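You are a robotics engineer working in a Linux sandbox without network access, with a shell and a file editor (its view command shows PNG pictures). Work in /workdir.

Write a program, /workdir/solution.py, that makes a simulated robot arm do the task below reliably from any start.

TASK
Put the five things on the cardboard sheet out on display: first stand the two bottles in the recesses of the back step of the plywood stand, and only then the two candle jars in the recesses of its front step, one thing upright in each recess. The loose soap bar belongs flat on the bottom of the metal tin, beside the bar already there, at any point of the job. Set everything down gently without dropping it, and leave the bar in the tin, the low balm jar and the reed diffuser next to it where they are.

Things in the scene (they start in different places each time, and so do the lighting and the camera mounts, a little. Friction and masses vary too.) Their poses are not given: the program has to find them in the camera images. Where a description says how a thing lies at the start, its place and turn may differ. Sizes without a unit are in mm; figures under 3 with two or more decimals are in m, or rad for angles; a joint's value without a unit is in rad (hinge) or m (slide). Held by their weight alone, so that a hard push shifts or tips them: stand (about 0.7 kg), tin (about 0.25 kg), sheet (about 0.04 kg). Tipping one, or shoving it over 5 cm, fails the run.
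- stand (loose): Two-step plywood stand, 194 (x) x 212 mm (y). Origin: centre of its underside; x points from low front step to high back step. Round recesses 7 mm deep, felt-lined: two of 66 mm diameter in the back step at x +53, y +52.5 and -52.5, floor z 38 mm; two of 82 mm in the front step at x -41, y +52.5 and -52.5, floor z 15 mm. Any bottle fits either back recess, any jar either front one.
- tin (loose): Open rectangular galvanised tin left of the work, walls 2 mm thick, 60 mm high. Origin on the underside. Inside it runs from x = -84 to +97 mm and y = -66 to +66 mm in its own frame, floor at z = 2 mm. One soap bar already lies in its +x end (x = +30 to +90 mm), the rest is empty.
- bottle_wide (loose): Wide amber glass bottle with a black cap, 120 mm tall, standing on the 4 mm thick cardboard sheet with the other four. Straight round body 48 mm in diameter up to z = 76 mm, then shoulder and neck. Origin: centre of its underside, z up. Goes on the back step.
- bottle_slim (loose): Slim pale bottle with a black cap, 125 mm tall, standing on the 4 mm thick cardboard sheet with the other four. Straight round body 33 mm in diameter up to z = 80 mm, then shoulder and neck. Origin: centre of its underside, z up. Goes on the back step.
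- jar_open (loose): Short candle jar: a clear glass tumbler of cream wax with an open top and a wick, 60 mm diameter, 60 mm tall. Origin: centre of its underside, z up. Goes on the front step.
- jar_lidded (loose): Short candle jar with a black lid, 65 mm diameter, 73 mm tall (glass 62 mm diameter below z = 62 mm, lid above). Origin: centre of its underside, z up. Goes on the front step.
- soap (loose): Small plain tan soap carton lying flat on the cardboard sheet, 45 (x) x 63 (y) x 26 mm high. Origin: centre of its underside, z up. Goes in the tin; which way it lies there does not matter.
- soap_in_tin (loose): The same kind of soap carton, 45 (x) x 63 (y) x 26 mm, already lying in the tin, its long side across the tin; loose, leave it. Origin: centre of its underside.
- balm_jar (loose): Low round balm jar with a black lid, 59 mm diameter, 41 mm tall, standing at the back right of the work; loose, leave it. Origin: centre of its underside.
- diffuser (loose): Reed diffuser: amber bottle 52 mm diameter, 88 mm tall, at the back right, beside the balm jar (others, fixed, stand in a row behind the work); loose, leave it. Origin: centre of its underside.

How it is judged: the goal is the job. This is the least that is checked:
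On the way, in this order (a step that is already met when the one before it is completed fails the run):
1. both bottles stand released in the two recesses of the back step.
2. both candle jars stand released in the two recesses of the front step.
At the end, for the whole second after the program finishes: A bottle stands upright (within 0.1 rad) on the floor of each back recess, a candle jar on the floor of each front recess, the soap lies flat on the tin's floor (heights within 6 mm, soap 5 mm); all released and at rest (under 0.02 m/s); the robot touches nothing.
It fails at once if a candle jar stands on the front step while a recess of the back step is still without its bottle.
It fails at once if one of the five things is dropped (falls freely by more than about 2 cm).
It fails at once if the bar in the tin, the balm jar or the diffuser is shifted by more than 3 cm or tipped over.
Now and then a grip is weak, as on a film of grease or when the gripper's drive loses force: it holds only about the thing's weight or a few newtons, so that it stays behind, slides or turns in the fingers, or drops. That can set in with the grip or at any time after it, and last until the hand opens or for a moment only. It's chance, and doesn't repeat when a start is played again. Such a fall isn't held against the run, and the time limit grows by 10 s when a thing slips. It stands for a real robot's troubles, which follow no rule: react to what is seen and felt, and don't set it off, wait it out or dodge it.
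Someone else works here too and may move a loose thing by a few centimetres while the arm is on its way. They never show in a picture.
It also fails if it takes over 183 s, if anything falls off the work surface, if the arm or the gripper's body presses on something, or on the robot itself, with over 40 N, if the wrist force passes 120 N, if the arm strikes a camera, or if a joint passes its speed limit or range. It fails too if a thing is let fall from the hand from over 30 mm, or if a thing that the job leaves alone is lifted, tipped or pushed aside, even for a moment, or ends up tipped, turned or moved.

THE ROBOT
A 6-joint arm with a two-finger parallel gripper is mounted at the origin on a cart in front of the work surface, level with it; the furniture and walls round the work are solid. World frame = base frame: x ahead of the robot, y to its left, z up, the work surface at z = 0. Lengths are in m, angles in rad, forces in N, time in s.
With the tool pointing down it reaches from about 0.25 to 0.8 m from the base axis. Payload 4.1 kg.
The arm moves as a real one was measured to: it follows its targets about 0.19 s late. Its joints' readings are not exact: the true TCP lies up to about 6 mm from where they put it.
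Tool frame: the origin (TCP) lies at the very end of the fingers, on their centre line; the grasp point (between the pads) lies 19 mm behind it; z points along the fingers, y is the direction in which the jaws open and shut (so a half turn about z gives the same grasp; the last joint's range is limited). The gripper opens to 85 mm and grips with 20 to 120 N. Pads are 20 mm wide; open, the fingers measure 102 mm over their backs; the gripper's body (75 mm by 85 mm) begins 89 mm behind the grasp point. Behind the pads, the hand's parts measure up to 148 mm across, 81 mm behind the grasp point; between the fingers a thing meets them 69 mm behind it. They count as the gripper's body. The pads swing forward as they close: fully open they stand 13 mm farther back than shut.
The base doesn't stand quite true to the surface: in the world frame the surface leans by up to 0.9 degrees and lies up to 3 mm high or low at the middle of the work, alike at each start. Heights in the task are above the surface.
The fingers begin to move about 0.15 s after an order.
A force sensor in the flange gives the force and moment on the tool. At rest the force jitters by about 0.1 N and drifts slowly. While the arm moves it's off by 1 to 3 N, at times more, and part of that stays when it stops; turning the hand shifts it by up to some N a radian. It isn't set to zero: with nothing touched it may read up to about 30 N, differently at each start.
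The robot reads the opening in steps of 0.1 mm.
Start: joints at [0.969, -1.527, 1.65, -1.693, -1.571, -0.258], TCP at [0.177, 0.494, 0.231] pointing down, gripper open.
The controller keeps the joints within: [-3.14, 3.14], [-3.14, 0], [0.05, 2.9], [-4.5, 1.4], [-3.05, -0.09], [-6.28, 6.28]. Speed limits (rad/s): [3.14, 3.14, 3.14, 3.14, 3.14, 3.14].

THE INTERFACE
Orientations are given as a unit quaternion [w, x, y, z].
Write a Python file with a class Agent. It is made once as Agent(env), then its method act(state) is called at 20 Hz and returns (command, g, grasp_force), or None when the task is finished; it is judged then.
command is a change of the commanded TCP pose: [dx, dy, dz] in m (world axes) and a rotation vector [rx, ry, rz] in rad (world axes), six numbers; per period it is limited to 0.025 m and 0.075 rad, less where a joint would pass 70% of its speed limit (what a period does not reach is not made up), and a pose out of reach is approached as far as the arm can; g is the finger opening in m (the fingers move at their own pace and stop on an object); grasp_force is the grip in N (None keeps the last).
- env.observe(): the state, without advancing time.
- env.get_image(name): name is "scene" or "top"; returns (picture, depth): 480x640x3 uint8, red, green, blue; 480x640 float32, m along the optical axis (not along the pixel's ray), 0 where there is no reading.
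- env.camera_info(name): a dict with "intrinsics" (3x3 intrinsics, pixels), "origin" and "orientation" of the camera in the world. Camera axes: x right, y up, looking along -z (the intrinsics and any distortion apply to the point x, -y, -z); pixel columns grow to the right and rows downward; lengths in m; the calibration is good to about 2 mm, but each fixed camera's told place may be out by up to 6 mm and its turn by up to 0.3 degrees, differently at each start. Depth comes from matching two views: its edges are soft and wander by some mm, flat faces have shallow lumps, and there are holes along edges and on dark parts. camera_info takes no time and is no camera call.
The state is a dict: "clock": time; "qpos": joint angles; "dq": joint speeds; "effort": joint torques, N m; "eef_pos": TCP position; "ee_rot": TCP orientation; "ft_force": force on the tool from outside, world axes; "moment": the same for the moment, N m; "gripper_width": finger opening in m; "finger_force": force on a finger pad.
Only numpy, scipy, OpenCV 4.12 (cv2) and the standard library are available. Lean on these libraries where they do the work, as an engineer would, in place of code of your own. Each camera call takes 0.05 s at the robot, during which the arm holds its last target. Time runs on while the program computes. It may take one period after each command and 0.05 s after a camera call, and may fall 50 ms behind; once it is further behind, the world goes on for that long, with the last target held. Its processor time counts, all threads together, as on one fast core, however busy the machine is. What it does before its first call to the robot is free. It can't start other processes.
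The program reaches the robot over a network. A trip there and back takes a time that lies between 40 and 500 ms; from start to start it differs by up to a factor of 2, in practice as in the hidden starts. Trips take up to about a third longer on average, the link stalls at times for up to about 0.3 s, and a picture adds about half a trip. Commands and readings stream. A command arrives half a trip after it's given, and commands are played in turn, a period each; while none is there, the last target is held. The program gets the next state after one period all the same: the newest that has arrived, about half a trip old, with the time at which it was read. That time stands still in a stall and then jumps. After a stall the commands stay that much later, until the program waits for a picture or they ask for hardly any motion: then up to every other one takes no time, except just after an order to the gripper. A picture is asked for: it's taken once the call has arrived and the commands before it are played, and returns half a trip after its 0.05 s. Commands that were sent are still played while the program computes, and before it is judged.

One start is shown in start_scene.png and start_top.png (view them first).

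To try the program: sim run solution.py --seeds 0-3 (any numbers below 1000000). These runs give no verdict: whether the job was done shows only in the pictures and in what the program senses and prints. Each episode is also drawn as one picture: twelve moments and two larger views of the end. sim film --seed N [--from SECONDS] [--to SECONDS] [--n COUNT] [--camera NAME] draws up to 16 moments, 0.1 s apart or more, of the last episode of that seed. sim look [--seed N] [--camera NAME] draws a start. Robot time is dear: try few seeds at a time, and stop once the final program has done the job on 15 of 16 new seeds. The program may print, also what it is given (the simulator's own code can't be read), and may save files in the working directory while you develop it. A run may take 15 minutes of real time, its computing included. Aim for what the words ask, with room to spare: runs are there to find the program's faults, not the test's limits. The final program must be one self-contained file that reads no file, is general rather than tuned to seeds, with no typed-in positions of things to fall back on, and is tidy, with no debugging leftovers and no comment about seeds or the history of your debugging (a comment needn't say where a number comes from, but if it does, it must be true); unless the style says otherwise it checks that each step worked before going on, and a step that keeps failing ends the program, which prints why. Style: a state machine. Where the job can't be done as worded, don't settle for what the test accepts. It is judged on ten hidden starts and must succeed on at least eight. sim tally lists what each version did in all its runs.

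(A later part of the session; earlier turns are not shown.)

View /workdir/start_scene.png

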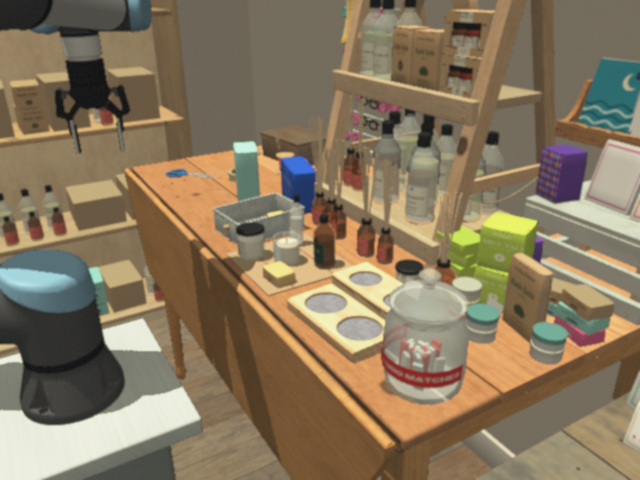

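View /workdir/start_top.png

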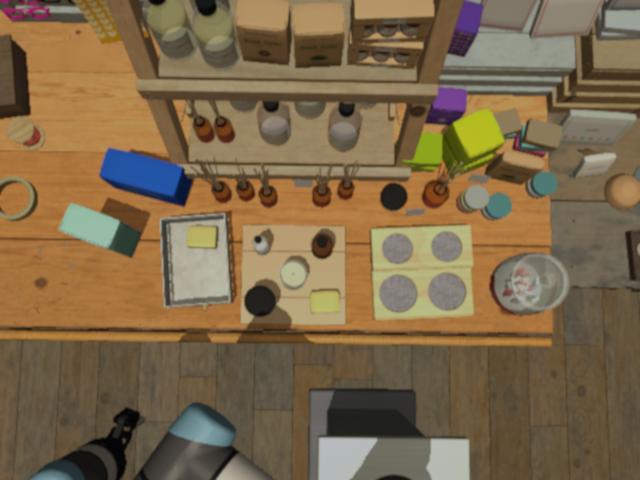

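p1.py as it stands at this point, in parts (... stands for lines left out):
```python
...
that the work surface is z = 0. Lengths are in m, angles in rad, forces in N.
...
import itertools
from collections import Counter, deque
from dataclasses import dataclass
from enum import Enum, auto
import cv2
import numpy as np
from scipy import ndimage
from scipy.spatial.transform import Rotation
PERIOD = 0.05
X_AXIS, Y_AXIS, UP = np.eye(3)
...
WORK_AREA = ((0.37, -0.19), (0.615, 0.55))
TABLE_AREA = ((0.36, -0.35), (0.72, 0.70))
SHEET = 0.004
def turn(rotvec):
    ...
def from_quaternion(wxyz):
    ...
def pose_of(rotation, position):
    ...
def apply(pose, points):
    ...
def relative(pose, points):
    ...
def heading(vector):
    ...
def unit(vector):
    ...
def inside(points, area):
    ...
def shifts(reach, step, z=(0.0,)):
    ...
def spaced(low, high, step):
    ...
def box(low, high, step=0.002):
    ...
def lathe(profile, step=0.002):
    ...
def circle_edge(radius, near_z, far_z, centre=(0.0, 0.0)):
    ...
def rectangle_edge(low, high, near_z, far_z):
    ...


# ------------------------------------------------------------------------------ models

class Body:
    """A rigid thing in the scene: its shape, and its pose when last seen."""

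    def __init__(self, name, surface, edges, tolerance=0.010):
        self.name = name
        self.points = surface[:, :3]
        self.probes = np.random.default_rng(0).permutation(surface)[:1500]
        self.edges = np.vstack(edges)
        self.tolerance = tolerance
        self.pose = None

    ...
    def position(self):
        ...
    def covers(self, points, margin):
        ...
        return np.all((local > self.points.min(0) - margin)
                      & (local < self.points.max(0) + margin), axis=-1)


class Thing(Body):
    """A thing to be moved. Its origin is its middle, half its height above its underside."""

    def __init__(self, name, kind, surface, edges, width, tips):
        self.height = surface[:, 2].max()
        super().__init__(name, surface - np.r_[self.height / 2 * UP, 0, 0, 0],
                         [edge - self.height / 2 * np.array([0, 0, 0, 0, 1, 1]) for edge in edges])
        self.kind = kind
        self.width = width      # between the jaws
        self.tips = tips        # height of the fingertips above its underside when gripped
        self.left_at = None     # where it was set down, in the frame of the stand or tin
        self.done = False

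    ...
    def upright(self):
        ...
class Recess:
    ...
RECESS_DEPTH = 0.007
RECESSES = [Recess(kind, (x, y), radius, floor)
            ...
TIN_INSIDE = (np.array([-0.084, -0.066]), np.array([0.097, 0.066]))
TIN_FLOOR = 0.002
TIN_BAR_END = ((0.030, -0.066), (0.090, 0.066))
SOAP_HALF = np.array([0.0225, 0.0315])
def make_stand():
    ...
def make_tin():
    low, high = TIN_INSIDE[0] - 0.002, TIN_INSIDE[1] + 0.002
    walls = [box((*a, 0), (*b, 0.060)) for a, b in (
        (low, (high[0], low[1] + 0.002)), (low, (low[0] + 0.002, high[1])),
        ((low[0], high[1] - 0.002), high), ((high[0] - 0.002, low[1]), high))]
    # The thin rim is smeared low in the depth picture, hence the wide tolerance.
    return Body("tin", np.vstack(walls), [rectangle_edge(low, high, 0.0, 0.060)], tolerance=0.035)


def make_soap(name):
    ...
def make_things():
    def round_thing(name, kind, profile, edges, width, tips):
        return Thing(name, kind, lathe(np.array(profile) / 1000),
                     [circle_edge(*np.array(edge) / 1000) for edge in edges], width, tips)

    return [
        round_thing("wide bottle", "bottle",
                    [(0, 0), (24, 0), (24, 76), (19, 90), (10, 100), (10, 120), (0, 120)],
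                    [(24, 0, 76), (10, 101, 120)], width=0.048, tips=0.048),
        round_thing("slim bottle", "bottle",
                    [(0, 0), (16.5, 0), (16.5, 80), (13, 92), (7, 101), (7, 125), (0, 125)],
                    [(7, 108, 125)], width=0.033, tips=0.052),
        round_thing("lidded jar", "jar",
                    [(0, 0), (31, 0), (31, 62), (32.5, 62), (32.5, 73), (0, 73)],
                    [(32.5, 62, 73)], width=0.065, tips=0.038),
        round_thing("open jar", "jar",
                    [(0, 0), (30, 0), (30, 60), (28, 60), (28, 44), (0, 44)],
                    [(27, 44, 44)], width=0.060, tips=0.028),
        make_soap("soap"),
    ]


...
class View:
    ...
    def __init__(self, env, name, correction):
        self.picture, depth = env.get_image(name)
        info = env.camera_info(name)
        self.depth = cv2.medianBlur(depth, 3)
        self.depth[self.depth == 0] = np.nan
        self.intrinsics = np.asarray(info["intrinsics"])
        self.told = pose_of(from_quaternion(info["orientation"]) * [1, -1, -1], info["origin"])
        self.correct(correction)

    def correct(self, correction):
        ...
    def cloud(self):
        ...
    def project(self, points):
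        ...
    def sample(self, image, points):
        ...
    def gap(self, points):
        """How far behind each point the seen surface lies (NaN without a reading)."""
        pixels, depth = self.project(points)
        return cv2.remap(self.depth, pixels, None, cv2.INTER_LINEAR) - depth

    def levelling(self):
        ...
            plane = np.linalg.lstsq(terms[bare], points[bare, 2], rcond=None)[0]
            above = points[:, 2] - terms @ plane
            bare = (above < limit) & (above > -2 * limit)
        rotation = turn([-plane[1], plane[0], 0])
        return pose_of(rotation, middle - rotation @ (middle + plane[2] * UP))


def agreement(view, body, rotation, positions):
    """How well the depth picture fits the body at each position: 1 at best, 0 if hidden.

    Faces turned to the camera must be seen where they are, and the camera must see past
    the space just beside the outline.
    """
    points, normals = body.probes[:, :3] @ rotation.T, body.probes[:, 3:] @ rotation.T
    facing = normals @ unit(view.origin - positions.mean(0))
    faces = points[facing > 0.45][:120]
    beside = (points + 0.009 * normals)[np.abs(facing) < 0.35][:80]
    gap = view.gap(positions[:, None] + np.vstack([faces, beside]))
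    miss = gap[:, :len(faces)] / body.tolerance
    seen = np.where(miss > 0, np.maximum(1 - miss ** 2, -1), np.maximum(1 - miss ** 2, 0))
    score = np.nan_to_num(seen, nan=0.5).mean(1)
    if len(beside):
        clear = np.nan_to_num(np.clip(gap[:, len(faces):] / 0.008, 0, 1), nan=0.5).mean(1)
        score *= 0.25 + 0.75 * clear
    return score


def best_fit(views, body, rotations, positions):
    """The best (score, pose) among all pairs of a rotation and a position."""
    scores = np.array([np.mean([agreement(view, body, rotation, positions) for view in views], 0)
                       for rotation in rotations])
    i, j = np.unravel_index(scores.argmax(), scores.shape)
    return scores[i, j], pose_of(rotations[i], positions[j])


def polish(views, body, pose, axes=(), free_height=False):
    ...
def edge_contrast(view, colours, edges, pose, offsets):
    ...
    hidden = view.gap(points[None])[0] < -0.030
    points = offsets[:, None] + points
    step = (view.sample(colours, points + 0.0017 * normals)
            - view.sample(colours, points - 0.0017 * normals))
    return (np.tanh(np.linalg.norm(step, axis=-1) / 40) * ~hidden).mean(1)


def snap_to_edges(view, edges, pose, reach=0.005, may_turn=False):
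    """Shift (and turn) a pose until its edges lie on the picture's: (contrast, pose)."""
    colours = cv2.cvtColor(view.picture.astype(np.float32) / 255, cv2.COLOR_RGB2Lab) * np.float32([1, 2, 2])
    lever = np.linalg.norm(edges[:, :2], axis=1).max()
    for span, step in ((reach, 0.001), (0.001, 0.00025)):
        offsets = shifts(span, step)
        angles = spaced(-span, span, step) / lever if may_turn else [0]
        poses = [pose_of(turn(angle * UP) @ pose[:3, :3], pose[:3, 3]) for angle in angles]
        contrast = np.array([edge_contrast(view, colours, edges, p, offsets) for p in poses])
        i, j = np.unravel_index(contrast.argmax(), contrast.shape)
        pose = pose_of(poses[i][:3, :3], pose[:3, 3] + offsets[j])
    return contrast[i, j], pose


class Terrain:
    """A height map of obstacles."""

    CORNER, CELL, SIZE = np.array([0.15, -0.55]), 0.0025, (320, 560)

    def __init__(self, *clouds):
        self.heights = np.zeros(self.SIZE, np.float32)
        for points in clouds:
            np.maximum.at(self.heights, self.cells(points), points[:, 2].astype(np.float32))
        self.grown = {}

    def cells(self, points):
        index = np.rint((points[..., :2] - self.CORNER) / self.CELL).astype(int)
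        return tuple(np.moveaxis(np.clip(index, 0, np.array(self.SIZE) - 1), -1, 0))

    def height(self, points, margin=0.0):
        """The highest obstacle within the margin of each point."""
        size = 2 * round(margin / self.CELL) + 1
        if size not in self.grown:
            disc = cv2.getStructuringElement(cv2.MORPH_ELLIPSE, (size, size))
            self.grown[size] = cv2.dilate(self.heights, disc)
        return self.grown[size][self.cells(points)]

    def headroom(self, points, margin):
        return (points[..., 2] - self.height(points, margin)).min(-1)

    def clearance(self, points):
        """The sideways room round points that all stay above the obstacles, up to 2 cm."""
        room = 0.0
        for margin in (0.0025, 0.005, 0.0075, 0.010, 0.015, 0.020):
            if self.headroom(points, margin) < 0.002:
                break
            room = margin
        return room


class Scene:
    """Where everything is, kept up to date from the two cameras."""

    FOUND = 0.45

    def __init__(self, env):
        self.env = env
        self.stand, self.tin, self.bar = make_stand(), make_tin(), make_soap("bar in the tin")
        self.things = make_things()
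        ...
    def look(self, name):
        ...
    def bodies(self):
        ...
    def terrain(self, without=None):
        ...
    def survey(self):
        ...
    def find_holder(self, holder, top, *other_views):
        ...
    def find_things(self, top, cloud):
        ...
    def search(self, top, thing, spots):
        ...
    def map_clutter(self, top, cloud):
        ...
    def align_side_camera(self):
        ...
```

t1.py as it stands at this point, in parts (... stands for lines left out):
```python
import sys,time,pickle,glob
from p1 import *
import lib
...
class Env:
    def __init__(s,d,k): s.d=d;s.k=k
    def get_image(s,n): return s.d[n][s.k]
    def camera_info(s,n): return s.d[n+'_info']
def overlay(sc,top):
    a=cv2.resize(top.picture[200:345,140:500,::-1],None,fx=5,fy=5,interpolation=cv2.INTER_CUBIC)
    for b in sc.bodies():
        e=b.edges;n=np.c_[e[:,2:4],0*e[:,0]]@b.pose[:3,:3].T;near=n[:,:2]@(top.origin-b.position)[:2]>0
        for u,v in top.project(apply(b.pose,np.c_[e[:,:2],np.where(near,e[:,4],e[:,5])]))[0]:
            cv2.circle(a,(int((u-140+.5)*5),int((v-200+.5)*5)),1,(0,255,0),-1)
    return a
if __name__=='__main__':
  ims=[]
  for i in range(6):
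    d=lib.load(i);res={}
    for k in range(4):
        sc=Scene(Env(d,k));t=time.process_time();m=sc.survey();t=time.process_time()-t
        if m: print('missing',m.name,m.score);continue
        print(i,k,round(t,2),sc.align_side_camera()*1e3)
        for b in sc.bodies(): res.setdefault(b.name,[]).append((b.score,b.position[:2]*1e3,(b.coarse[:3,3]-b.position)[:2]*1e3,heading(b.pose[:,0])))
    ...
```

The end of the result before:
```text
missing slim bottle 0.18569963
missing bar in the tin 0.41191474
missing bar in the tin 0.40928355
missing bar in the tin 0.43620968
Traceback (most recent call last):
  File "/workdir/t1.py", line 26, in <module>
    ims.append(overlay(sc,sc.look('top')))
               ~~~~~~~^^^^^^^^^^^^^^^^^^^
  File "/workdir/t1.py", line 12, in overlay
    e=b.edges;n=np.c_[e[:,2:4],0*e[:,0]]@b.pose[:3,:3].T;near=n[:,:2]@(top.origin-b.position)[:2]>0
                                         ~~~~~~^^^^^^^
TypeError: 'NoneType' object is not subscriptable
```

```bash
cd /workdir; sed -i 's/FOUND = 0.45/FOUND = 0.05/' p1.py; OMP_NUM_THREADS=1 OPENBLAS_NUM_THREADS=1 python3 t1.py
```

View /workdir/a.png

```text
0 0 0.39 [-1.  6.  0.]
0 1 0.32 [-2.  6.  0.]
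0 2 0.32 [-1.  6.  0.]
0 3 0.32 [-1.  6.  0.]
   stand [65.9 64.8 68.4 66.4] [484.2 211.3] sd [0.1 0. ] coarse [2.2 1.8] [ 1.5 -0.3] [1.5 1.8] [0.5 2.8] [1. 1. 1. 1.]
   tin [44.9 44.2 43.7 45.5] [506.2 443.5] sd [0.1 0. ] coarse [-1.8 -2.5] [-2.  -2.5] [-1.8 -2.5] [-1.8 -2.5] [-1.2 -1.  -1.2 -1. ]
   bar in the tin [53.6 41.2 40.9 43.6] [565. 445.] sd [1.1 3.3] coarse [0. 0.] [0. 0.] [0. 0.] [0. 0.] [ -2.8 175.8  -1.4 170.2]
   wide bottle [66.2 55.9 58.9 46.6] [ 428.7 -115.5] sd [0.1 0.1] coarse [-2.8  0.5] [0. 0.] [ 0.  -0.3] [-1.5  0. ] [0. 0. 0. 0.]
   slim bottle [18.6 40.6 38.8 52.8] [561.9   2. ] sd [0.5 0.3] coarse [ 0.5 -1.8] [ 0.  -0.7] [-0.8 -1.5] [ 0.2 -0.5] [0. 0. 0. 0.]
   lidded jar [57.4 51.  54.6 54.8] [489.  -54.3] sd [0.2 0.1] coarse [ 1.5 -3.8] [ 1.2 -4.7] [ 1.5 -4.5] [ 1.2 -5.5] [0. 0. 0. 0.]
   open jar [50.1 46.3 47.9 47.8] [ 550.4 -129.1] sd [0.1 0.1] coarse [ 0.8 -1. ] [-1.5 -1.8] [ 1.8 -2.8] [ 0.8 -2. ] [0. 0. 0. 0.]
   soap [60.3 50.1 55.6 48.2] [435.9   9.5] sd [0.1 0.1] coarse [2.8 3.8] [4.8 3.5] [2.8 3.5] [3.  4.5] [156.8 157.  157.1 157. ]
1 0 0.33 [ 7. -8.  0.]
1 1 0.33 [ 6. -8.  0.]
1 2 0.33 [ 7. -8.  0.]
missing wide bottle -0.23839271
   stand [68.3 66.1 65. ] [505.5 241.8] sd [0. 0.] coarse [1.  1.3] [1.  1.3] [2.  3.3] [5.1 5.1 5.3]
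   tin [38.8 41.8 43.3] [504.5 463.5] sd [0.2 0. ] coarse [ 0.  -2.5] [ 1.5 -1.5] [ 1.  -2.5] [-3.3 -2.9 -3.4]
   bar in the tin [47.6 40.8 43.4] [565.1 451.4] sd [0.5 1.4] coarse [0. 0.] [0. 0.] [0. 0.] [ 0.   4.2 -8.4]
   wide bottle [57.9 59.6 60.6] [426.9 -78.9] sd [0.2 0. ] coarse [ 2. -1.] [ 2.8 -1.5] [ 2.5 -0.3] [0. 0. 0.]
   slim bottle [39.6 38.1 26.4] [552.5  59.8] sd [0.4 0.3] coarse [ 1.2 -0.8] [-1.2 -3. ] [-0.2 -1. ] [0. 0. 0.]
   lidded jar [45.  52.8 42.8] [430.3  54.5] sd [0.2 0.1] coarse [5.2 0.8] [ 2. -1.] [ 4.8 -3.3] [0. 0. 0.]
   open jar [49.7 48.8 47.1] [488.7  -8.3] sd [0.  0.1] coarse [ 4.8 -3.2] [ 1.8 -1. ] [ 2.8 -3. ] [0. 0. 0.]
   soap [57.6 61.5 53.3] [546.5 -75.8] sd [0.  0.1] coarse [-1.   0.3] [-1.  -1.3] [1.5 5. ] [167.6 -12.3 167.6]
Traceback (most recent call last):
  File "/workdir/t1.py", line 26, in <module>
    ims.append(overlay(sc,sc.look('top')))
               ~~~~~~~^^^^^^^^^^^^^^^^^^^
  File "/workdir/t1.py", line 12, in overlay
    e=b.edges;n=np.c_[e[:,2:4],0*e[:,0]]@b.pose[:3,:3].T;near=n[:,:2]@(top.origin-b.position)[:2]>0
                                         ~~~~~~^^^^^^^
TypeError: 'NoneType' object is not subscriptable
```

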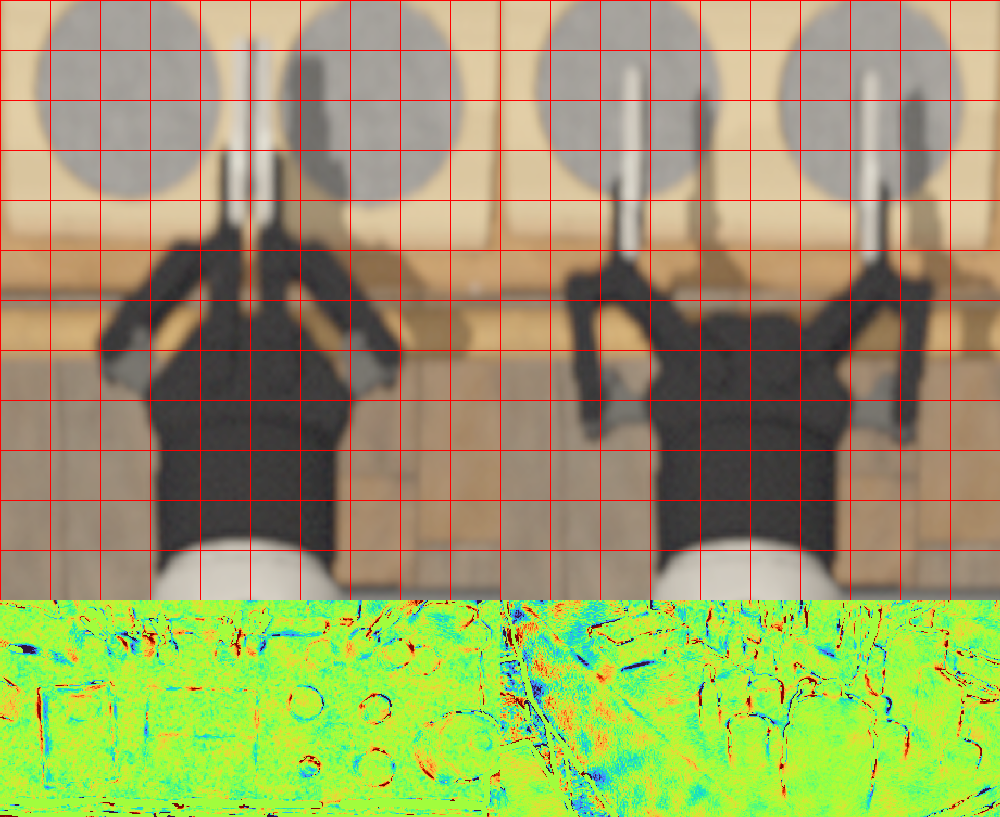

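```bash
cd /workdir; python3 - <<'E'
s=open('p1.py').read()
s=s.replace('''        self.depth[self.depth == 0] = np.nan
''','''        # Depth edges wander, so each pixel stands for the span of depths round it.
        window = np.ones((3, 3), np.uint8)
        self.span = np.dstack([cv2.erode(np.where(self.depth > 0, self.depth, 9), window),
                               cv2.dilate(self.depth, window)])
        self.span[self.span[..., 1] == 0] = np.nan
        self.depth[self.depth == 0] = np.nan
''')
s=s.replace('''        """How far behind each point the seen surface lies (NaN without a reading)."""
        pixels, depth = self.project(points)
        return cv2.remap(self.depth, pixels, None, cv2.INTER_LINEAR) - depth
''','''        """How far behind each point the seen surface lies at least (NaN without a reading)."""
        pixels, depth = self.project(points)
        span = cv2.remap(self.span, pixels, None, cv2.INTER_LINEAR)
        return np.clip(depth, span[..., 0], span[..., 1]) - depth
''')
old=s[s.index('    points, normals = body.probes[:, :3] @ rotation.T'):s.index('def best_fit')]
new='''    points, normals = body.probes[:, :3] @ rotation.T, body.probes[:, 3:] @ rotation.T
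    facing = normals @ unit(view.origin - positions.mean(0))
    faces = points[facing > 0.45][:120]
    upper = points[:, 2] > 0.5 * (points[:, 2].min() + points[:, 2].max())
    beside = (points + 0.011 * normals)[(np.abs(facing) < 0.35) & upper][:80]
    gap = view.gap(positions[:, None] + np.vstack([faces, beside]))
    miss = gap[:, :len(faces)] / body.tolerance
    seen = np.where(miss > 0, np.maximum(1 - miss ** 2, -1), np.maximum(1 - miss ** 2, 0))
    clear = np.clip(gap[:, len(faces):] / 0.008, 0, 1)
    return np.nan_to_num(seen, nan=0.7).mean(1) * np.nan_to_num(clear, nan=0.7).mean(1)


'''
s=s.replace(old,new).replace('reach=0.005, may_turn','reach=0.008, may_turn').replace('tolerance=0.010','tolerance=0.008').replace('tolerance=0.035','tolerance=0.030')
open('p1.py','w').write(s)
t=open('t1.py').read()
t=t.replace("        for b in sc.bodies(): res","""        top=sc.look('top')
        for a in sc.things:
            for b in sc.things:
                p=b.pose.copy();p[2,3]=.004+a.height/2
                conf.setdefault((a.name,b.name),[]).append(polish([top],a,p)[0])
        good=sc
        for b in sc.bodies(): res""").replace("  ims=[]","  ims=[];conf={}").replace("overlay(sc,sc.look('top'))","overlay(good,good.look('top'))")
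t+="""  for a in sc.things: print(a.name.ljust(12),*['%.2f..%.2f'%(min(conf[a.name,b.name]),max(conf[a.name,b.name])) for b in sc.things])
"""
open('t1.py','w').write(t)
E
OMP_NUM_THREADS=1 OPENBLAS_NUM_THREADS=1 python3 t1.py
```

```text
0 0 0.48 [-16. -16.   0.]
0 1 0.41 [-16. -16.   0.]
0 2 0.4 [-16. -16.   0.]
0 3 0.41 [-16. -16.   0.]
   stand [91.1 91.  90.4 92. ] [484.2 211.3] sd [0.1 0. ] coarse [-0.8  1.8] [-0.5  1.8] [0.2 1.8] [-0.8  2.8] [1. 1. 1. 1.]
   tin [58.2 58.6 57.8 54.4] [506.  443.5] sd [0.  0.1] coarse [-0.5 -3.5] [-0.5 -1.2] [-1.5 -2.5] [-0.5 -2.5] [-1.1 -1.  -1.  -0.9]
   bar in the tin [79.1 60.7 64.6 70.6] [565. 447.] sd [0.8 1.3] coarse [0. 0.] [0. 0.] [0. 0.] [0. 0.] [-4.2 -1.4 -4.2 -2.8]
   wide bottle [92.6 92.2 95.6 91.2] [ 428.6 -115.4] sd [0.  0.1] coarse [-0.8  2.5] [-2.   1.8] [ 0.  -0.3] [-1.8  1.5] [0. 0. 0. 0.]
   slim bottle [71.  76.7 83.4 88.6] [561.9   2. ] sd [0.5 0.3] coarse [-0.5 -0.8] [-1.   0.3] [-1.8  0.5] [0.  0.7] [0. 0. 0. 0.]
   lidded jar [83.8 81.1 84.3 82.2] [488.9 -54.1] sd [0.1 0. ] coarse [ 2.8 -4. ] [ 1.5 -2.8] [ 2.5 -3.5] [ 0.2 -4.5] [0. 0. 0. 0.]
   open jar [54.  54.9 55.3 56.7] [ 550.2 -129.1] sd [0.1 0.1] coarse [-0.2 -2.8] [-2.5 -1.8] [-0.8 -1.5] [-0.2 -2. ] [0. 0. 0. 0.]
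   soap [87.3 77.7 83.7 73.1] [435.9   9.8] sd [0.1 0.1] coarse [2.8 1.5] [1.8 1.2] [-0.2  1.7] [2.  4.5] [157.1 156.8 157.4 157.1]
1 0 0.41 [-16. -16.   0.]
1 1 0.4 [-16. -16.   0.]
1 2 0.4 [-16. -16.   0.]
1 3 0.4 [-16. -16.   0.]
   stand [92.5 90.1 91.6 92.6] [505.5 241.8] sd [0. 0.] coarse [-1.   1.3] [0.  2.3] [-1.   2.3] [1.  2.3] [5.1 5.2 5.1 5.2]
   tin [56.2 54.7 59.9 57.1] [504.  463.5] sd [0.1 0. ] coarse [ 1.5 -2.5] [ 1.5 -2.5] [ 1.5 -0.5] [ 1.8 -1.5] [-2.8 -3.  -2.9 -2.8]
   bar in the tin [67.5 66.  68.8 76.7] [564.1 454.4] sd [0.5 1.4] coarse [0. 0.] [0. 0.] [0. 0.] [0. 0.] [-1.4 -1.4 -2.8 -1.4]
   wide bottle [96.7 96.  96.9 95.2] [426.9 -78.9] sd [0.2 0. ] coarse [ 1. -1.] [ 1.8 -2. ] [ 1.8 -1. ] [ 3.  -1.8] [0. 0. 0. 0.]
   slim bottle [79.1 80.9 74.8 77.4] [552.5  59.8] sd [0.4 0.3] coarse [0.2 0.3] [-1.2 -1. ] [-1.2  0. ] [0. 1.] [0. 0. 0. 0.]
   lidded jar [68.5 78.2 70.5 71.7] [430.6  54.3] sd [0.  0.1] coarse [-1.2 -1.8] [0. 0.] [1. 0.] [ 0.8 -2.8] [0. 0. 0. 0.]
   open jar [54.4 54.  53.6 54. ] [488.7  -8.3] sd [0.1 0.1] coarse [ 6.8 -3.2] [ 3.8 -1. ] [ 3.8 -4. ] [ 1. -1.] [0. 0. 0. 0.]
   soap [89.6 85.8 81.5 75.8] [546.5 -75.8] sd [0.1 0.1] coarse [-1.   2.3] [-1.8  2. ] [0.  2.5] [3.2 5.3] [167.7 167.6 167.6 167.7]
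2 0 0.41 [-16. -16.   0.]
2 1 0.42 [-16. -16.   0.]
2 2 0.45 [-16. -16.   0.]
2 3 0.43 [-16. -16.   0.]
   stand [90.4 90.3 89.9 92.5] [493.  209.5] sd [0. 0.] coarse [-0.5  3.5] [-0.5  0.5] [-0.5 -0.5] [-0.5  1.5] [-1.8 -1.8 -1.8 -1.7]
   tin [49.9 51.  51.6 51.1] [494.7 442. ] sd [0.1 0. ] coarse [ 0.8 -1. ] [ 1.5 -2. ] [-0.2 -1. ] [ 0.5 -2. ] [4.9 4.9 4.9 4.9]
   bar in the tin [74.  71.4 74.6 75.3] [554.9 435.2] sd [0.8 1.4] coarse [0. 0.] [0. 0.] [0. 0.] [0. 0.] [1.4 2.8 1.4 0. ]
   wide bottle [94.6 96.  94.6 95.6] [ 551.2 -121.2] sd [0.1 0.2] coarse [0.  1.3] [-0.2  1.8] [-1.2 -0.3] [-0.5  1.3] [0. 0. 0. 0.]
   slim bottle [93.2 88.8 81.6 89.5] [443.8  10.5] sd [0.8 0.1] coarse [-0.5  0.5] [-1.2  0.8] [0.2 1. ] [1.2 1.5] [0. 0. 0. 0.]
   lidded jar [82.9 80.4 80.2 77.8] [ 439.2 -114.2] sd [0.1 0.2] coarse [ 1.2 -0.5] [ 1.2 -1.3] [ 1.2 -0.3] [2.2 0.3] [0. 0. 0. 0.]
   open jar [52.2 54.  53.4 53.5] [560.    9.4] sd [0.1 0.1] coarse [6. 4.] [2.8 0.3] [3.5 0.5] [1.8 0.5] [0. 0. 0. 0.]
   soap [81.7 86.8 88.7 88.6] [502.7 -47.9] sd [0.1 0.1] coarse [0. 2.] [0.  1.8] [1.  0.8] [0.  0.5] [3.8 3.6 3.8 4.3]
3 0 0.41 [-16. -16.   0.]
3 1 0.41 [-16. -16.   0.]
3 2 0.42 [-16. -16.   0.]
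3 3 0.41 [-16. -16.   0.]
   stand [88.4 90.3 91.4 89.5] [496.2  -5.5] sd [0.  0.1] coarse [-0.8  2.5] [0.2 2.3] [0.2 1.3] [0.2 0.3] [-4.7 -4.8 -4.8 -4.8]
   tin [51.3 50.2 52.6 52.2] [516.2 447.3] sd [0.1 0.1] coarse [ 0.2 -4.2] [ 1.5 -3. ] [ 0.2 -4. ] [-0.8 -3.2] [-1.2 -1.2 -1.  -1.3]
   bar in the tin [64.7 52.7 69.8 67.5] [574.6 442.2] sd [0.7 1.7] coarse [0. 0.] [0. 0.] [0. 0.] [0. 0.] [-1.4 11.2  0.   2.8]
   wide bottle [97.3 97.5 96.7 97.3] [507.9 257.9] sd [0.2 0.1] coarse [-0.8  1.2] [ 1. -1.] [-1.  0.] [0. 1.] [0. 0. 0. 0.]
   slim bottle [94.3 84.3 88.3 86.6] [565.9 329.7] sd [0.4 0.6] coarse [0.5 0.2] [ 1.2 -1. ] [-2.2 -1.5] [-2.  -1.5] [0. 0. 0. 0.]
   lidded jar [81.6 84.8 78.4 78.5] [433.8 313. ] sd [0.1 0.1] coarse [-1.   1.5] [1.2 2. ] [ 1.  -2.5] [1.  1.5] [0. 0. 0. 0.]
   open jar [48.2 49.6 49.2 50.1] [450.1 186.1] sd [0.1 0.1] coarse [ 0. -2.] [ 1.2 -1. ] [-0.8  1.3] [ 3.  -0.8] [0. 0. 0. 0.]
   soap [85.  85.8 84.8 88.9] [567.5 200.1] sd [0.  0.1] coarse [-0.2  0.3] [0.  0.3] [-0.5  1.3] [0.5 0.5] [168.4 168.5 168.5 168. ]
4 0 0.41 [-16. -16.   0.]
4 1 0.41 [-16. -16.   0.]
4 2 0.41 [-16. -16.   0.]
4 3 0.4 [-16. -16.   0.]
   stand [88.1 89.7 89.1 90.2] [499.7 -48.7] sd [0. 0.] coarse [0.8 1.8] [0.8 0.8] [1.8 1.8] [0.8 0.8] [-5.7 -5.7 -5.6 -5.7]
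   tin [48.5 51.9 53.9 47.8] [512.5 435.5] sd [0. 0.] coarse [-1.  -2.5] [-1.  -3.5] [ 0.  -2.5] [-2.  -3.5] [1.9 1.9 1.8 1.9]
   bar in the tin [71.2 73.4 72.9 73.4] [569.3 433.6] sd [0.3 0.9] coarse [0. 0.] [0. 0.] [0. 0.] [0. 0.] [-1.4 -1.4  1.4  0. ]
   wide bottle [91.3 96.5 92.2 92.9] [447.7 146.2] sd [0.2 0.1] coarse [-2.2 -1. ] [-1.5 -1. ] [-3.2 -1. ] [-1.2  1. ] [0. 0. 0. 0.]
   slim bottle [92.8 92.3 91.8 91.4] [499.9 215.6] sd [0.3 0.1] coarse [-1.8  0. ] [-0.8  0. ] [-0.8  0. ] [-1.   0.8] [0. 0. 0. 0.]
   lidded jar [75.1 79.3 92.7 82.4] [558.5 142.2] sd [0.1 0.2] coarse [ 4.5 -0.8] [3.8 1.5] [ 2.8 -2.3] [2.8 1.3] [0. 0. 0. 0.]
   open jar [49.6 50.2 52.1 49.8] [435.8 266.9] sd [0.1 0.1] coarse [-0.5 -1.8] [-0.2 -2.8] [ 1.8 -0.5] [ 2.  -1.5] [0. 0. 0. 0.]
   soap [84.5 86.2 88.6 79.3] [558.9 275.5] sd [0.  0.2] coarse [-0.5  0.8] [-0.8 -0.8] [-0.5  0.8] [-0.2  0. ] [9.  9.8 8.7 9.6]
5 0 0.43 [-16. -16.   0.]
5 1 0.45 [-16. -16.   0.]
5 2 0.42 [-16. -16.   0.]
5 3 0.4 [-16. -16.   0.]
   stand [89.7 92.2 91.7 91.4] [486.7 -18. ] sd [0. 0.] coarse [-1.2  2. ] [-1.2  3. ] [-0.2  2. ] [-0.2  2. ] [-5.1 -5.2 -5.  -5.1]
   tin [55.  61.2 57.3 54.9] [493.7 459. ] sd [0. 0.] coarse [-2.2 -2. ] [-1.2 -1. ] [-1.2 -2. ] [-1.2 -2. ] [-1.4 -1.8 -1.5 -1.5]
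   bar in the tin [54.3 55.1 62.3 54.9] [550.6 463.6] sd [0.1 0.7] coarse [0. 0.] [0. 0.] [0. 0.] [0. 0.] [8.4 2.8 2.8 9.8]
   wide bottle [97.2 97.3 95.4 94.3] [557.9 190.5] sd [0.1 0.1] coarse [-0.2  1. ] [1.2 1.3] [1.5 1. ] [-0.2  2. ] [0. 0. 0. 0.]
   slim bottle [90.5 89.3 88.6 92.5] [441.7 188.7] sd [0.8 0.4] coarse [-0.2 -0.5] [-0.5 -1.3] [-0.2  1.5] [1.8 0.5] [0. 0. 0. 0.]
   lidded jar [71.4 73.3 73.3 74.1] [431.1 318.4] sd [0.  0.1] coarse [0.2 0.2] [1.2 2. ] [3.2 2.2] [3.2 0.2] [0. 0. 0. 0.]
   open jar [51.  52.5 51.5 52.2] [555.7 312.3] sd [0.1 0.1] coarse [2.5 1.5] [1.  3.5] [2.2 3.2] [1.2 3.5] [0. 0. 0. 0.]
   soap [87.4 83.6 77.7 81.2] [493.9 253.4] sd [0.  0.1] coarse [ 0.2 -1.2] [-0.8 -1.2] [ 0.  -4.5] [1.2 0.5] [173.2 172.5  -7.  172.9]
wide bottle  0.91..0.98 -0.18..0.38 -0.85..-0.31 -1.00..-1.00 -1.00..-1.00
slim bottle  0.54..0.86 0.70..0.94 -0.70..-0.09 -1.00..-1.00 -1.00..-1.00
lidded jar   -0.08..0.06 -0.49..-0.29 0.68..0.93 -0.88..-0.71 -1.00..-0.95
open jar     0.07..0.21 -0.29..-0.08 0.13..0.23 0.48..0.57 -1.00..-0.98
soap         0.04..0.18 -0.17..0.04 0.09..0.16 0.13..0.17 0.73..0.89
/workdir/p1.py:296: RuntimeWarning: Mean of empty slice.
  return np.nan_to_num(seen, nan=0.7).mean(1) * np.nan_to_num(clear, nan=0.7).mean(1)
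numpy/_core/_methods.py:136: RuntimeWarning: invalid value encountered in divide
  ret = um.true_divide(
```

```bash
cd /workdir; python3 - <<'E'
s=open('p1.py').read()
old=s[s.index('    points, normals = body.probes[:, :3] @ rotation.T'):s.index('    gap = view.gap(positions[:, None]')]
new='''    points, normals = body.probes[:, :3] @ rotation.T, body.probes[:, 3:] @ rotation.T
    sight = unit(view.origin - positions.mean(0))
    faces = points[normals @ sight > 0.45][:120]
    beside = outline(points, sight, 0.009)
'''
s=s.replace(old,new)
s=s.replace('''def agreement(''','''def outline(points, sight, margin, count=48):
    """Points a margin outside a shape's silhouette, in the plane through its middle."""
    across = unit(np.cross(sight, X_AXIS))
    basis = np.array([across, np.cross(sight, across)])
    hull = cv2.convexHull((1000 * points @ basis.T).astype(np.float32))[:, 0] / 1000
    hull = np.vstack([hull, hull[:1]])
    run = np.r_[0, np.cumsum(np.linalg.norm(np.diff(hull, axis=0), axis=1))]
    ring = np.column_stack([np.interp(np.arange(count) * run[-1] / count, run, c) for c in hull.T])
    out = (np.roll(ring, -1, 0) - np.roll(ring, 1, 0))[:, ::-1] * [1, -1]
    ring += margin * out / np.linalg.norm(out, axis=1, keepdims=True)
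    return ring @ basis + (points.mean(0) @ sight) * sight


def agreement(''')
s=s.replace('''def __init__(self, name, kind, surface, edges, width, tips):''','''def __init__(self, name, kind, surface, edges, width, tips, tolerance=0.008):''')
s=s.replace('''for edge in edges])
        self.kind''','''for edge in edges],
                         tolerance)
        self.kind''')
s=s.replace("def round_thing(name, kind, profile, edges, width, tips):","def round_thing(name, kind, profile, edges, **details):").replace("for edge in edges], width, tips)","for edge in edges], **details)").replace("tips=0.028)","tips=0.028, tolerance=0.015)")
open('p1.py','w').write(s)
E
OMP_NUM_THREADS=1 OPENBLAS_NUM_THREADS=1 python3 t1.py | cut -c1-150
```

View /workdir/b.png

```text
0 0 0.5 [-1.  6.  0.]
0 1 0.4 [0. 6. 0.]
0 2 0.41 [1. 6. 0.]
0 3 0.42 [0. 6. 0.]
   stand [86.3 87.2 88.4 87.7] [484.2 211.3] sd [0.1 0. ] coarse [ 1.2 -0.3] [-0.5 -0.3] [0.5 0.8] [0.2 0.8] [1. 1. 1. 1.]
   tin [55.6 56.9 56.  52.9] [506.  443.5] sd [0. 0.] coarse [-0.5 -2.5] [-0.5 -2.5] [-1.5 -3.5] [-0.5 -1.5] [-1. -1. -1. -1.]
   bar in the tin [67.6 55.  55.6 60.8] [565. 447.] sd [0.6 1.7] coarse [0. 0.] [0. 0.] [0. 0.] [0. 0.] [-5.6 -5.6 -7.  -2.8]
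   wide bottle [92.6 92.2 95.6 91.2] [ 428.6 -115.4] sd [0.  0.1] coarse [-0.8  2.5] [-2.   1.8] [ 0.  -0.3] [-1.8  1.5] [0. 0. 0. 0.]
   slim bottle [71.  76.7 83.4 88.6] [561.9   2. ] sd [0.5 0.3] coarse [-0.5 -0.8] [-1.   0.3] [-1.8  0.5] [0.  0.7] [0. 0. 0. 0.]
   lidded jar [86.9 84.1 86.9 86.5] [488.9 -54.1] sd [0.1 0. ] coarse [ 2.8 -3. ] [ 2.5 -1.8] [ 1.5 -2.5] [ 2.8 -3. ] [0. 0. 0. 0.]
   open jar [79.1 83.4 85.7 83.4] [ 550.2 -129.1] sd [0.1 0.1] coarse [ 0.8 -0.8] [ 0.5 -0.8] [0.2 0.5] [ 1.8 -1. ] [0. 0. 0. 0.]
   soap [86.  75.2 77.4 70. ] [435.9   9.8] sd [0.1 0.1] coarse [2.8 1.2] [1.8 1.2] [0.8 1.2] [2.  4.5] [156.7 156.8 156.7 157.1]
1 0 0.42 [ 7. -7.  0.]
1 1 0.42 [ 7. -8.  0.]
1 2 0.43 [ 8. -7.  0.]
1 3 0.41 [ 8. -7.  0.]
   stand [75.9 79.8 77.7 75.9] [505.5 241.8] sd [0.  0.1] coarse [-1.   0.3] [1.  0.3] [-1.  1.] [0.  0.3] [5.2 5.1 5.2 5.1]
   tin [54.4 52.5 57.1 54.9] [504.  463.5] sd [0.1 0. ] coarse [ 1.5 -2.5] [ 0.5 -2.5] [ 1.8 -1.5] [ 1.5 -2.5] [-2.8 -3.  -2.9 -2.9]
   bar in the tin [59.6 55.3 58.8 65.5] [564.1 454.4] sd [0.8 0.4] coarse [0. 0.] [0. 0.] [0. 0.] [0. 0.] [-5.6 -2.8 -4.2 -4.2]
   wide bottle [96.7 96.  96.9 95.2] [426.9 -78.9] sd [0.2 0. ] coarse [ 1. -1.] [ 1.8 -2. ] [ 1.8 -1. ] [ 3.  -1.8] [0. 0. 0. 0.]
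   slim bottle [78.8 80.9 74.8 77.4] [552.7  59.6] sd [0.5 0.4] coarse [0.2 0.5] [-1.2 -1. ] [-1.2  0. ] [0. 1.] [0. 0. 0. 0.]
   lidded jar [68.5 78.2 70.5 71.7] [430.6  54.3] sd [0.  0.1] coarse [-1.2 -1.8] [0. 0.] [1. 0.] [ 0.8 -2.8] [0. 0. 0. 0.]
   open jar [87.4 88.5 87.6 86.8] [488.7  -8.5] sd [0.1 0.1] coarse [ 2.8 -1. ] [2.8 0. ] [ 3.8 -1. ] [ 2. -1.] [0. 0. 0. 0.]
   soap [72.2 70.  62.7 60.3] [546.3 -75.6] sd [0.1 0.2] coarse [-1.5  2.3] [-1.  2.] [0.8 2.3] [1.  5.5] [167.3 167.4 167.7 167.8]
2 0 0.41 [-4. -2.  0.]
2 1 0.43 [-2. -1.  0.]
2 2 0.45 [-3. -2.  0.]
2 3 0.43 [-3. -3.  0.]
   stand [86.7 85.9 86.9 85.9] [493.  209.5] sd [0. 0.] coarse [-0.5  0.5] [-0.5 -0.5] [-0.5 -0.5] [-0.5 -0.5] [-1.8 -1.8 -1.8 -1.8]
   tin [48.  49.1 47.5 49.5] [495. 442.] sd [0. 0.] coarse [ 0.5 -2. ] [ 1.5 -2. ] [ 0.5 -2. ] [ 1.5 -2. ] [4.8 4.9 4.8 4.9]
   bar in the tin [62.6 64.5 71.4 67.4] [554.9 437.2] sd [0.4 1. ] coarse [0. 0.] [0. 0.] [0. 0.] [0. 0.] [ 1.4  1.4 -0.   1.4]
   wide bottle [94.6 96.  94.6 95.6] [ 551.2 -121.2] sd [0.1 0.2] coarse [0.  1.3] [-0.2  1.8] [-1.2 -0.3] [-0.5  1.3] [0. 0. 0. 0.]
   slim bottle [93.2 88.8 81.6 89.5] [443.8  10.5] sd [0.8 0.1] coarse [-0.5  0.5] [-1.2  0.8] [0.2 1. ] [1.2 1.5] [0. 0. 0. 0.]
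   lidded jar [85.  89.5 85.7 82.7] [ 439.  -113.9] sd [0.1 0.1] coarse [1.2 0.5] [2.2 2.8] [2.2 3.5] [2.5 2.3] [0. 0. 0. 0.]
   open jar [85.6 85.9 83.9 86. ] [560.    9.4] sd [0.1 0.1] coarse [3. 3.] [ 2.8 -0.7] [2.5 2.5] [2.5 2.5] [0. 0. 0. 0.]
   soap [67.8 68.  73.9 72.8] [502.8 -47.6] sd [0.  0.1] coarse [0.  1.5] [0.  1.8] [0.  0.8] [0.  0.5] [3.5 3.6 4.3 4.3]
3 0 0.41 [-7.  6.  0.]
3 1 0.41 [-6.  4.  0.]
3 2 0.4 [-7.  6.  0.]
3 3 0.41 [-8.  5.  0.]
   stand [63.5 68.9 66.8 64.8] [496.2  -5.5] sd [0.  0.1] coarse [0.2 4.5] [0.2 3.3] [-0.8  1.5] [0.2 3.5] [-4.7 -4.8 -4.8 -4.7]
   tin [47.8 46.4 50.1 49.9] [516.2 447.3] sd [0.1 0.1] coarse [ 0.2 -3.2] [ 0.5 -2.2] [ 0.2 -4. ] [-0.8 -3.2] [-1.3 -1.2 -1.  -1.2]
   bar in the tin [56.5 43.8 63.2 57.1] [574.6 441.2] sd [6.2 3.3] coarse [0. 0.] [0. 0.] [0. 0.] [0. 0.] [ 0.  84.4 -1.4  1.4]
   wide bottle [97.3 97.5 96.7 97.3] [507.9 257.9] sd [0.2 0.1] coarse [-0.8  1.2] [ 1. -1.] [-1.  0.] [0. 1.] [0. 0. 0. 0.]
   slim bottle [94.3 84.3 88.3 86.6] [565.9 329.7] sd [0.4 0.6] coarse [0.5 0.2] [ 1.2 -1. ] [-2.2 -1.5] [-2.  -1.5] [0. 0. 0. 0.]
   lidded jar [81.8 84.8 78.6 78.5] [433.8 313. ] sd [0.1 0.1] coarse [-1.   1.5] [1.2 2. ] [ 1.  -2.5] [1.  1.5] [0. 0. 0. 0.]
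   open jar [75.4 76.3 77.1 78.9] [450.3 186. ] sd [0.2 0. ] coarse [-1.5 -0.8] [-1.   1.3] [-0.8  1.3] [ 0.8 -1. ] [0. 0. 0. 0.]
   soap [80.  76.9 80.2 85.5] [567.5 200.1] sd [0. 0.] coarse [-1.2  1.3] [0.  0.3] [-0.5  1.3] [-0.5  0. ] [168.4 168.5 168.5 168. ]
4 0 0.4 [2. 1. 0.]
4 1 0.41 [0. 1. 0.]
4 2 0.42 [0. 0. 0.]
4 3 0.4 [1. 1. 0.]
   stand [61.8 62.1 62.5 62.5] [499.7 -48.7] sd [0. 0.] coarse [0.8 2.8] [0.8 0.8] [1.8 1.8] [0.8 1.8] [-5.7 -5.7 -5.7 -5.7]
   tin [46.1 49.8 51.7 47.6] [512.5 435.5] sd [0. 0.] coarse [ 0.  -3.5] [-1.  -3.5] [ 0.  -3.5] [-1.  -4.5] [1.8 1.9 1.9 1.9]
   bar in the tin [64.8 68.1 65.9 66.8] [570.3 433.6] sd [0.5 0.9] coarse [0. 0.] [0. 0.] [0. 0.] [0. 0.] [ 0.  -2.8  1.4  0. ]
   wide bottle [91.3 96.5 92.2 92.9] [447.7 146.2] sd [0.2 0.1] coarse [-2.2 -1. ] [-1.5 -1. ] [-3.2 -1. ] [-1.2  1. ] [0. 0. 0. 0.]
   slim bottle [92.8 92.3 91.8 91.4] [499.9 215.6] sd [0.3 0.1] coarse [-1.8  0. ] [-0.8  0. ] [-0.8  0. ] [-1.   0.8] [0. 0. 0. 0.]
   lidded jar [75.1 79.3 92.7 82.6] [558.5 142.2] sd [0.1 0.2] coarse [ 4.5 -0.8] [3.8 1.5] [ 2.8 -2.3] [2.8 1.3] [0. 0. 0. 0.]
   open jar [79.3 82.5 79.2 80.1] [435.9 266.8] sd [0.1 0. ] coarse [-0.2 -1.5] [-2.5 -2.5] [-0.2 -1.5] [-0.2 -1.5] [0. 0. 0. 0.]
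   soap [73.7 77.9 80.4 70.2] [558.6 275.5] sd [0.1 0.1] coarse [0.8 0.8] [-0.8 -0.8] [-0.5  0.8] [-0.8  0.5] [10.3  9.4  9.   9.5]
5 0 0.43 [0. 2. 0.]
5 1 0.42 [0. 2. 0.]
5 2 0.44 [0. 2. 0.]
5 3 0.42 [0. 3. 0.]
   stand [64.7 66.5 65.7 65. ] [486.7 -18. ] sd [0. 0.] coarse [-0.2  4. ] [-0.2  2. ] [-0.2  1. ] [-0.2  3. ] [-5.1 -5.2 -5.1 -5.1]
   tin [54.1 59.8 55.3 52.2] [493.7 459. ] sd [0. 0.] coarse [-1.2 -2. ] [-0.2 -2. ] [-0.2 -2. ] [-1.2 -2. ] [-1.4 -1.6 -1.6 -1.6]
   bar in the tin [42.  44.4 52.3 43.7] [566.3 470.3] sd [6.7 2.5] coarse [0. 0.] [0. 0.] [0. 0.] [0. 0.] [91.4  4.2  1.4  9.8]
   wide bottle [97.2 97.3 95.4 94.3] [557.9 190.5] sd [0.1 0.1] coarse [-0.2  1. ] [1.2 1.3] [1.5 1. ] [-0.2  2. ] [0. 0. 0. 0.]
   slim bottle [90.5 89.3 88.6 92.5] [441.7 188.7] sd [0.8 0.4] coarse [-0.2 -0.5] [-0.5 -1.3] [-0.2  1.5] [1.8 0.5] [0. 0. 0. 0.]
   lidded jar [71.4 73.4 73.3 74.1] [431.1 318.4] sd [0.  0.1] coarse [0.2 0.2] [ 2.2 -1. ] [3.2 2.2] [3.2 0.2] [0. 0. 0. 0.]
   open jar [84.6 84.4 83.8 83.5] [556.  312.7] sd [0.1 0.2] coarse [-2.2  2. ] [-1.8  1.5] [-1.   0.5] [1.  1.5] [0. 0. 0. 0.]
   soap [87.4 83.3 77.5 81.2] [493.9 253.4] sd [0.  0.1] coarse [ 0.2 -1.2] [-0.8 -1.2] [ 0.  -4.5] [1.2 0.5] [173.2 172.7  -7.  172.9]
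wide bottle  0.91..0.98 -0.18..0.38 -0.53..-0.27 -0.80..-0.68 -1.00..-1.00
slim bottle  0.34..0.58 0.70..0.94 -0.07..0.00 -0.92..-0.57 -1.00..-1.00
lidded jar   -0.08..0.06 -0.49..-0.29 0.68..0.93 -0.78..-0.52 -1.00..-0.81
open jar     0.15..0.37 -0.31..0.01 0.21..0.34 0.75..0.89 -0.65..-0.33
soap         0.05..0.12 -0.17..0.04 0.05..0.12 0.10..0.16 0.60..0.86
```

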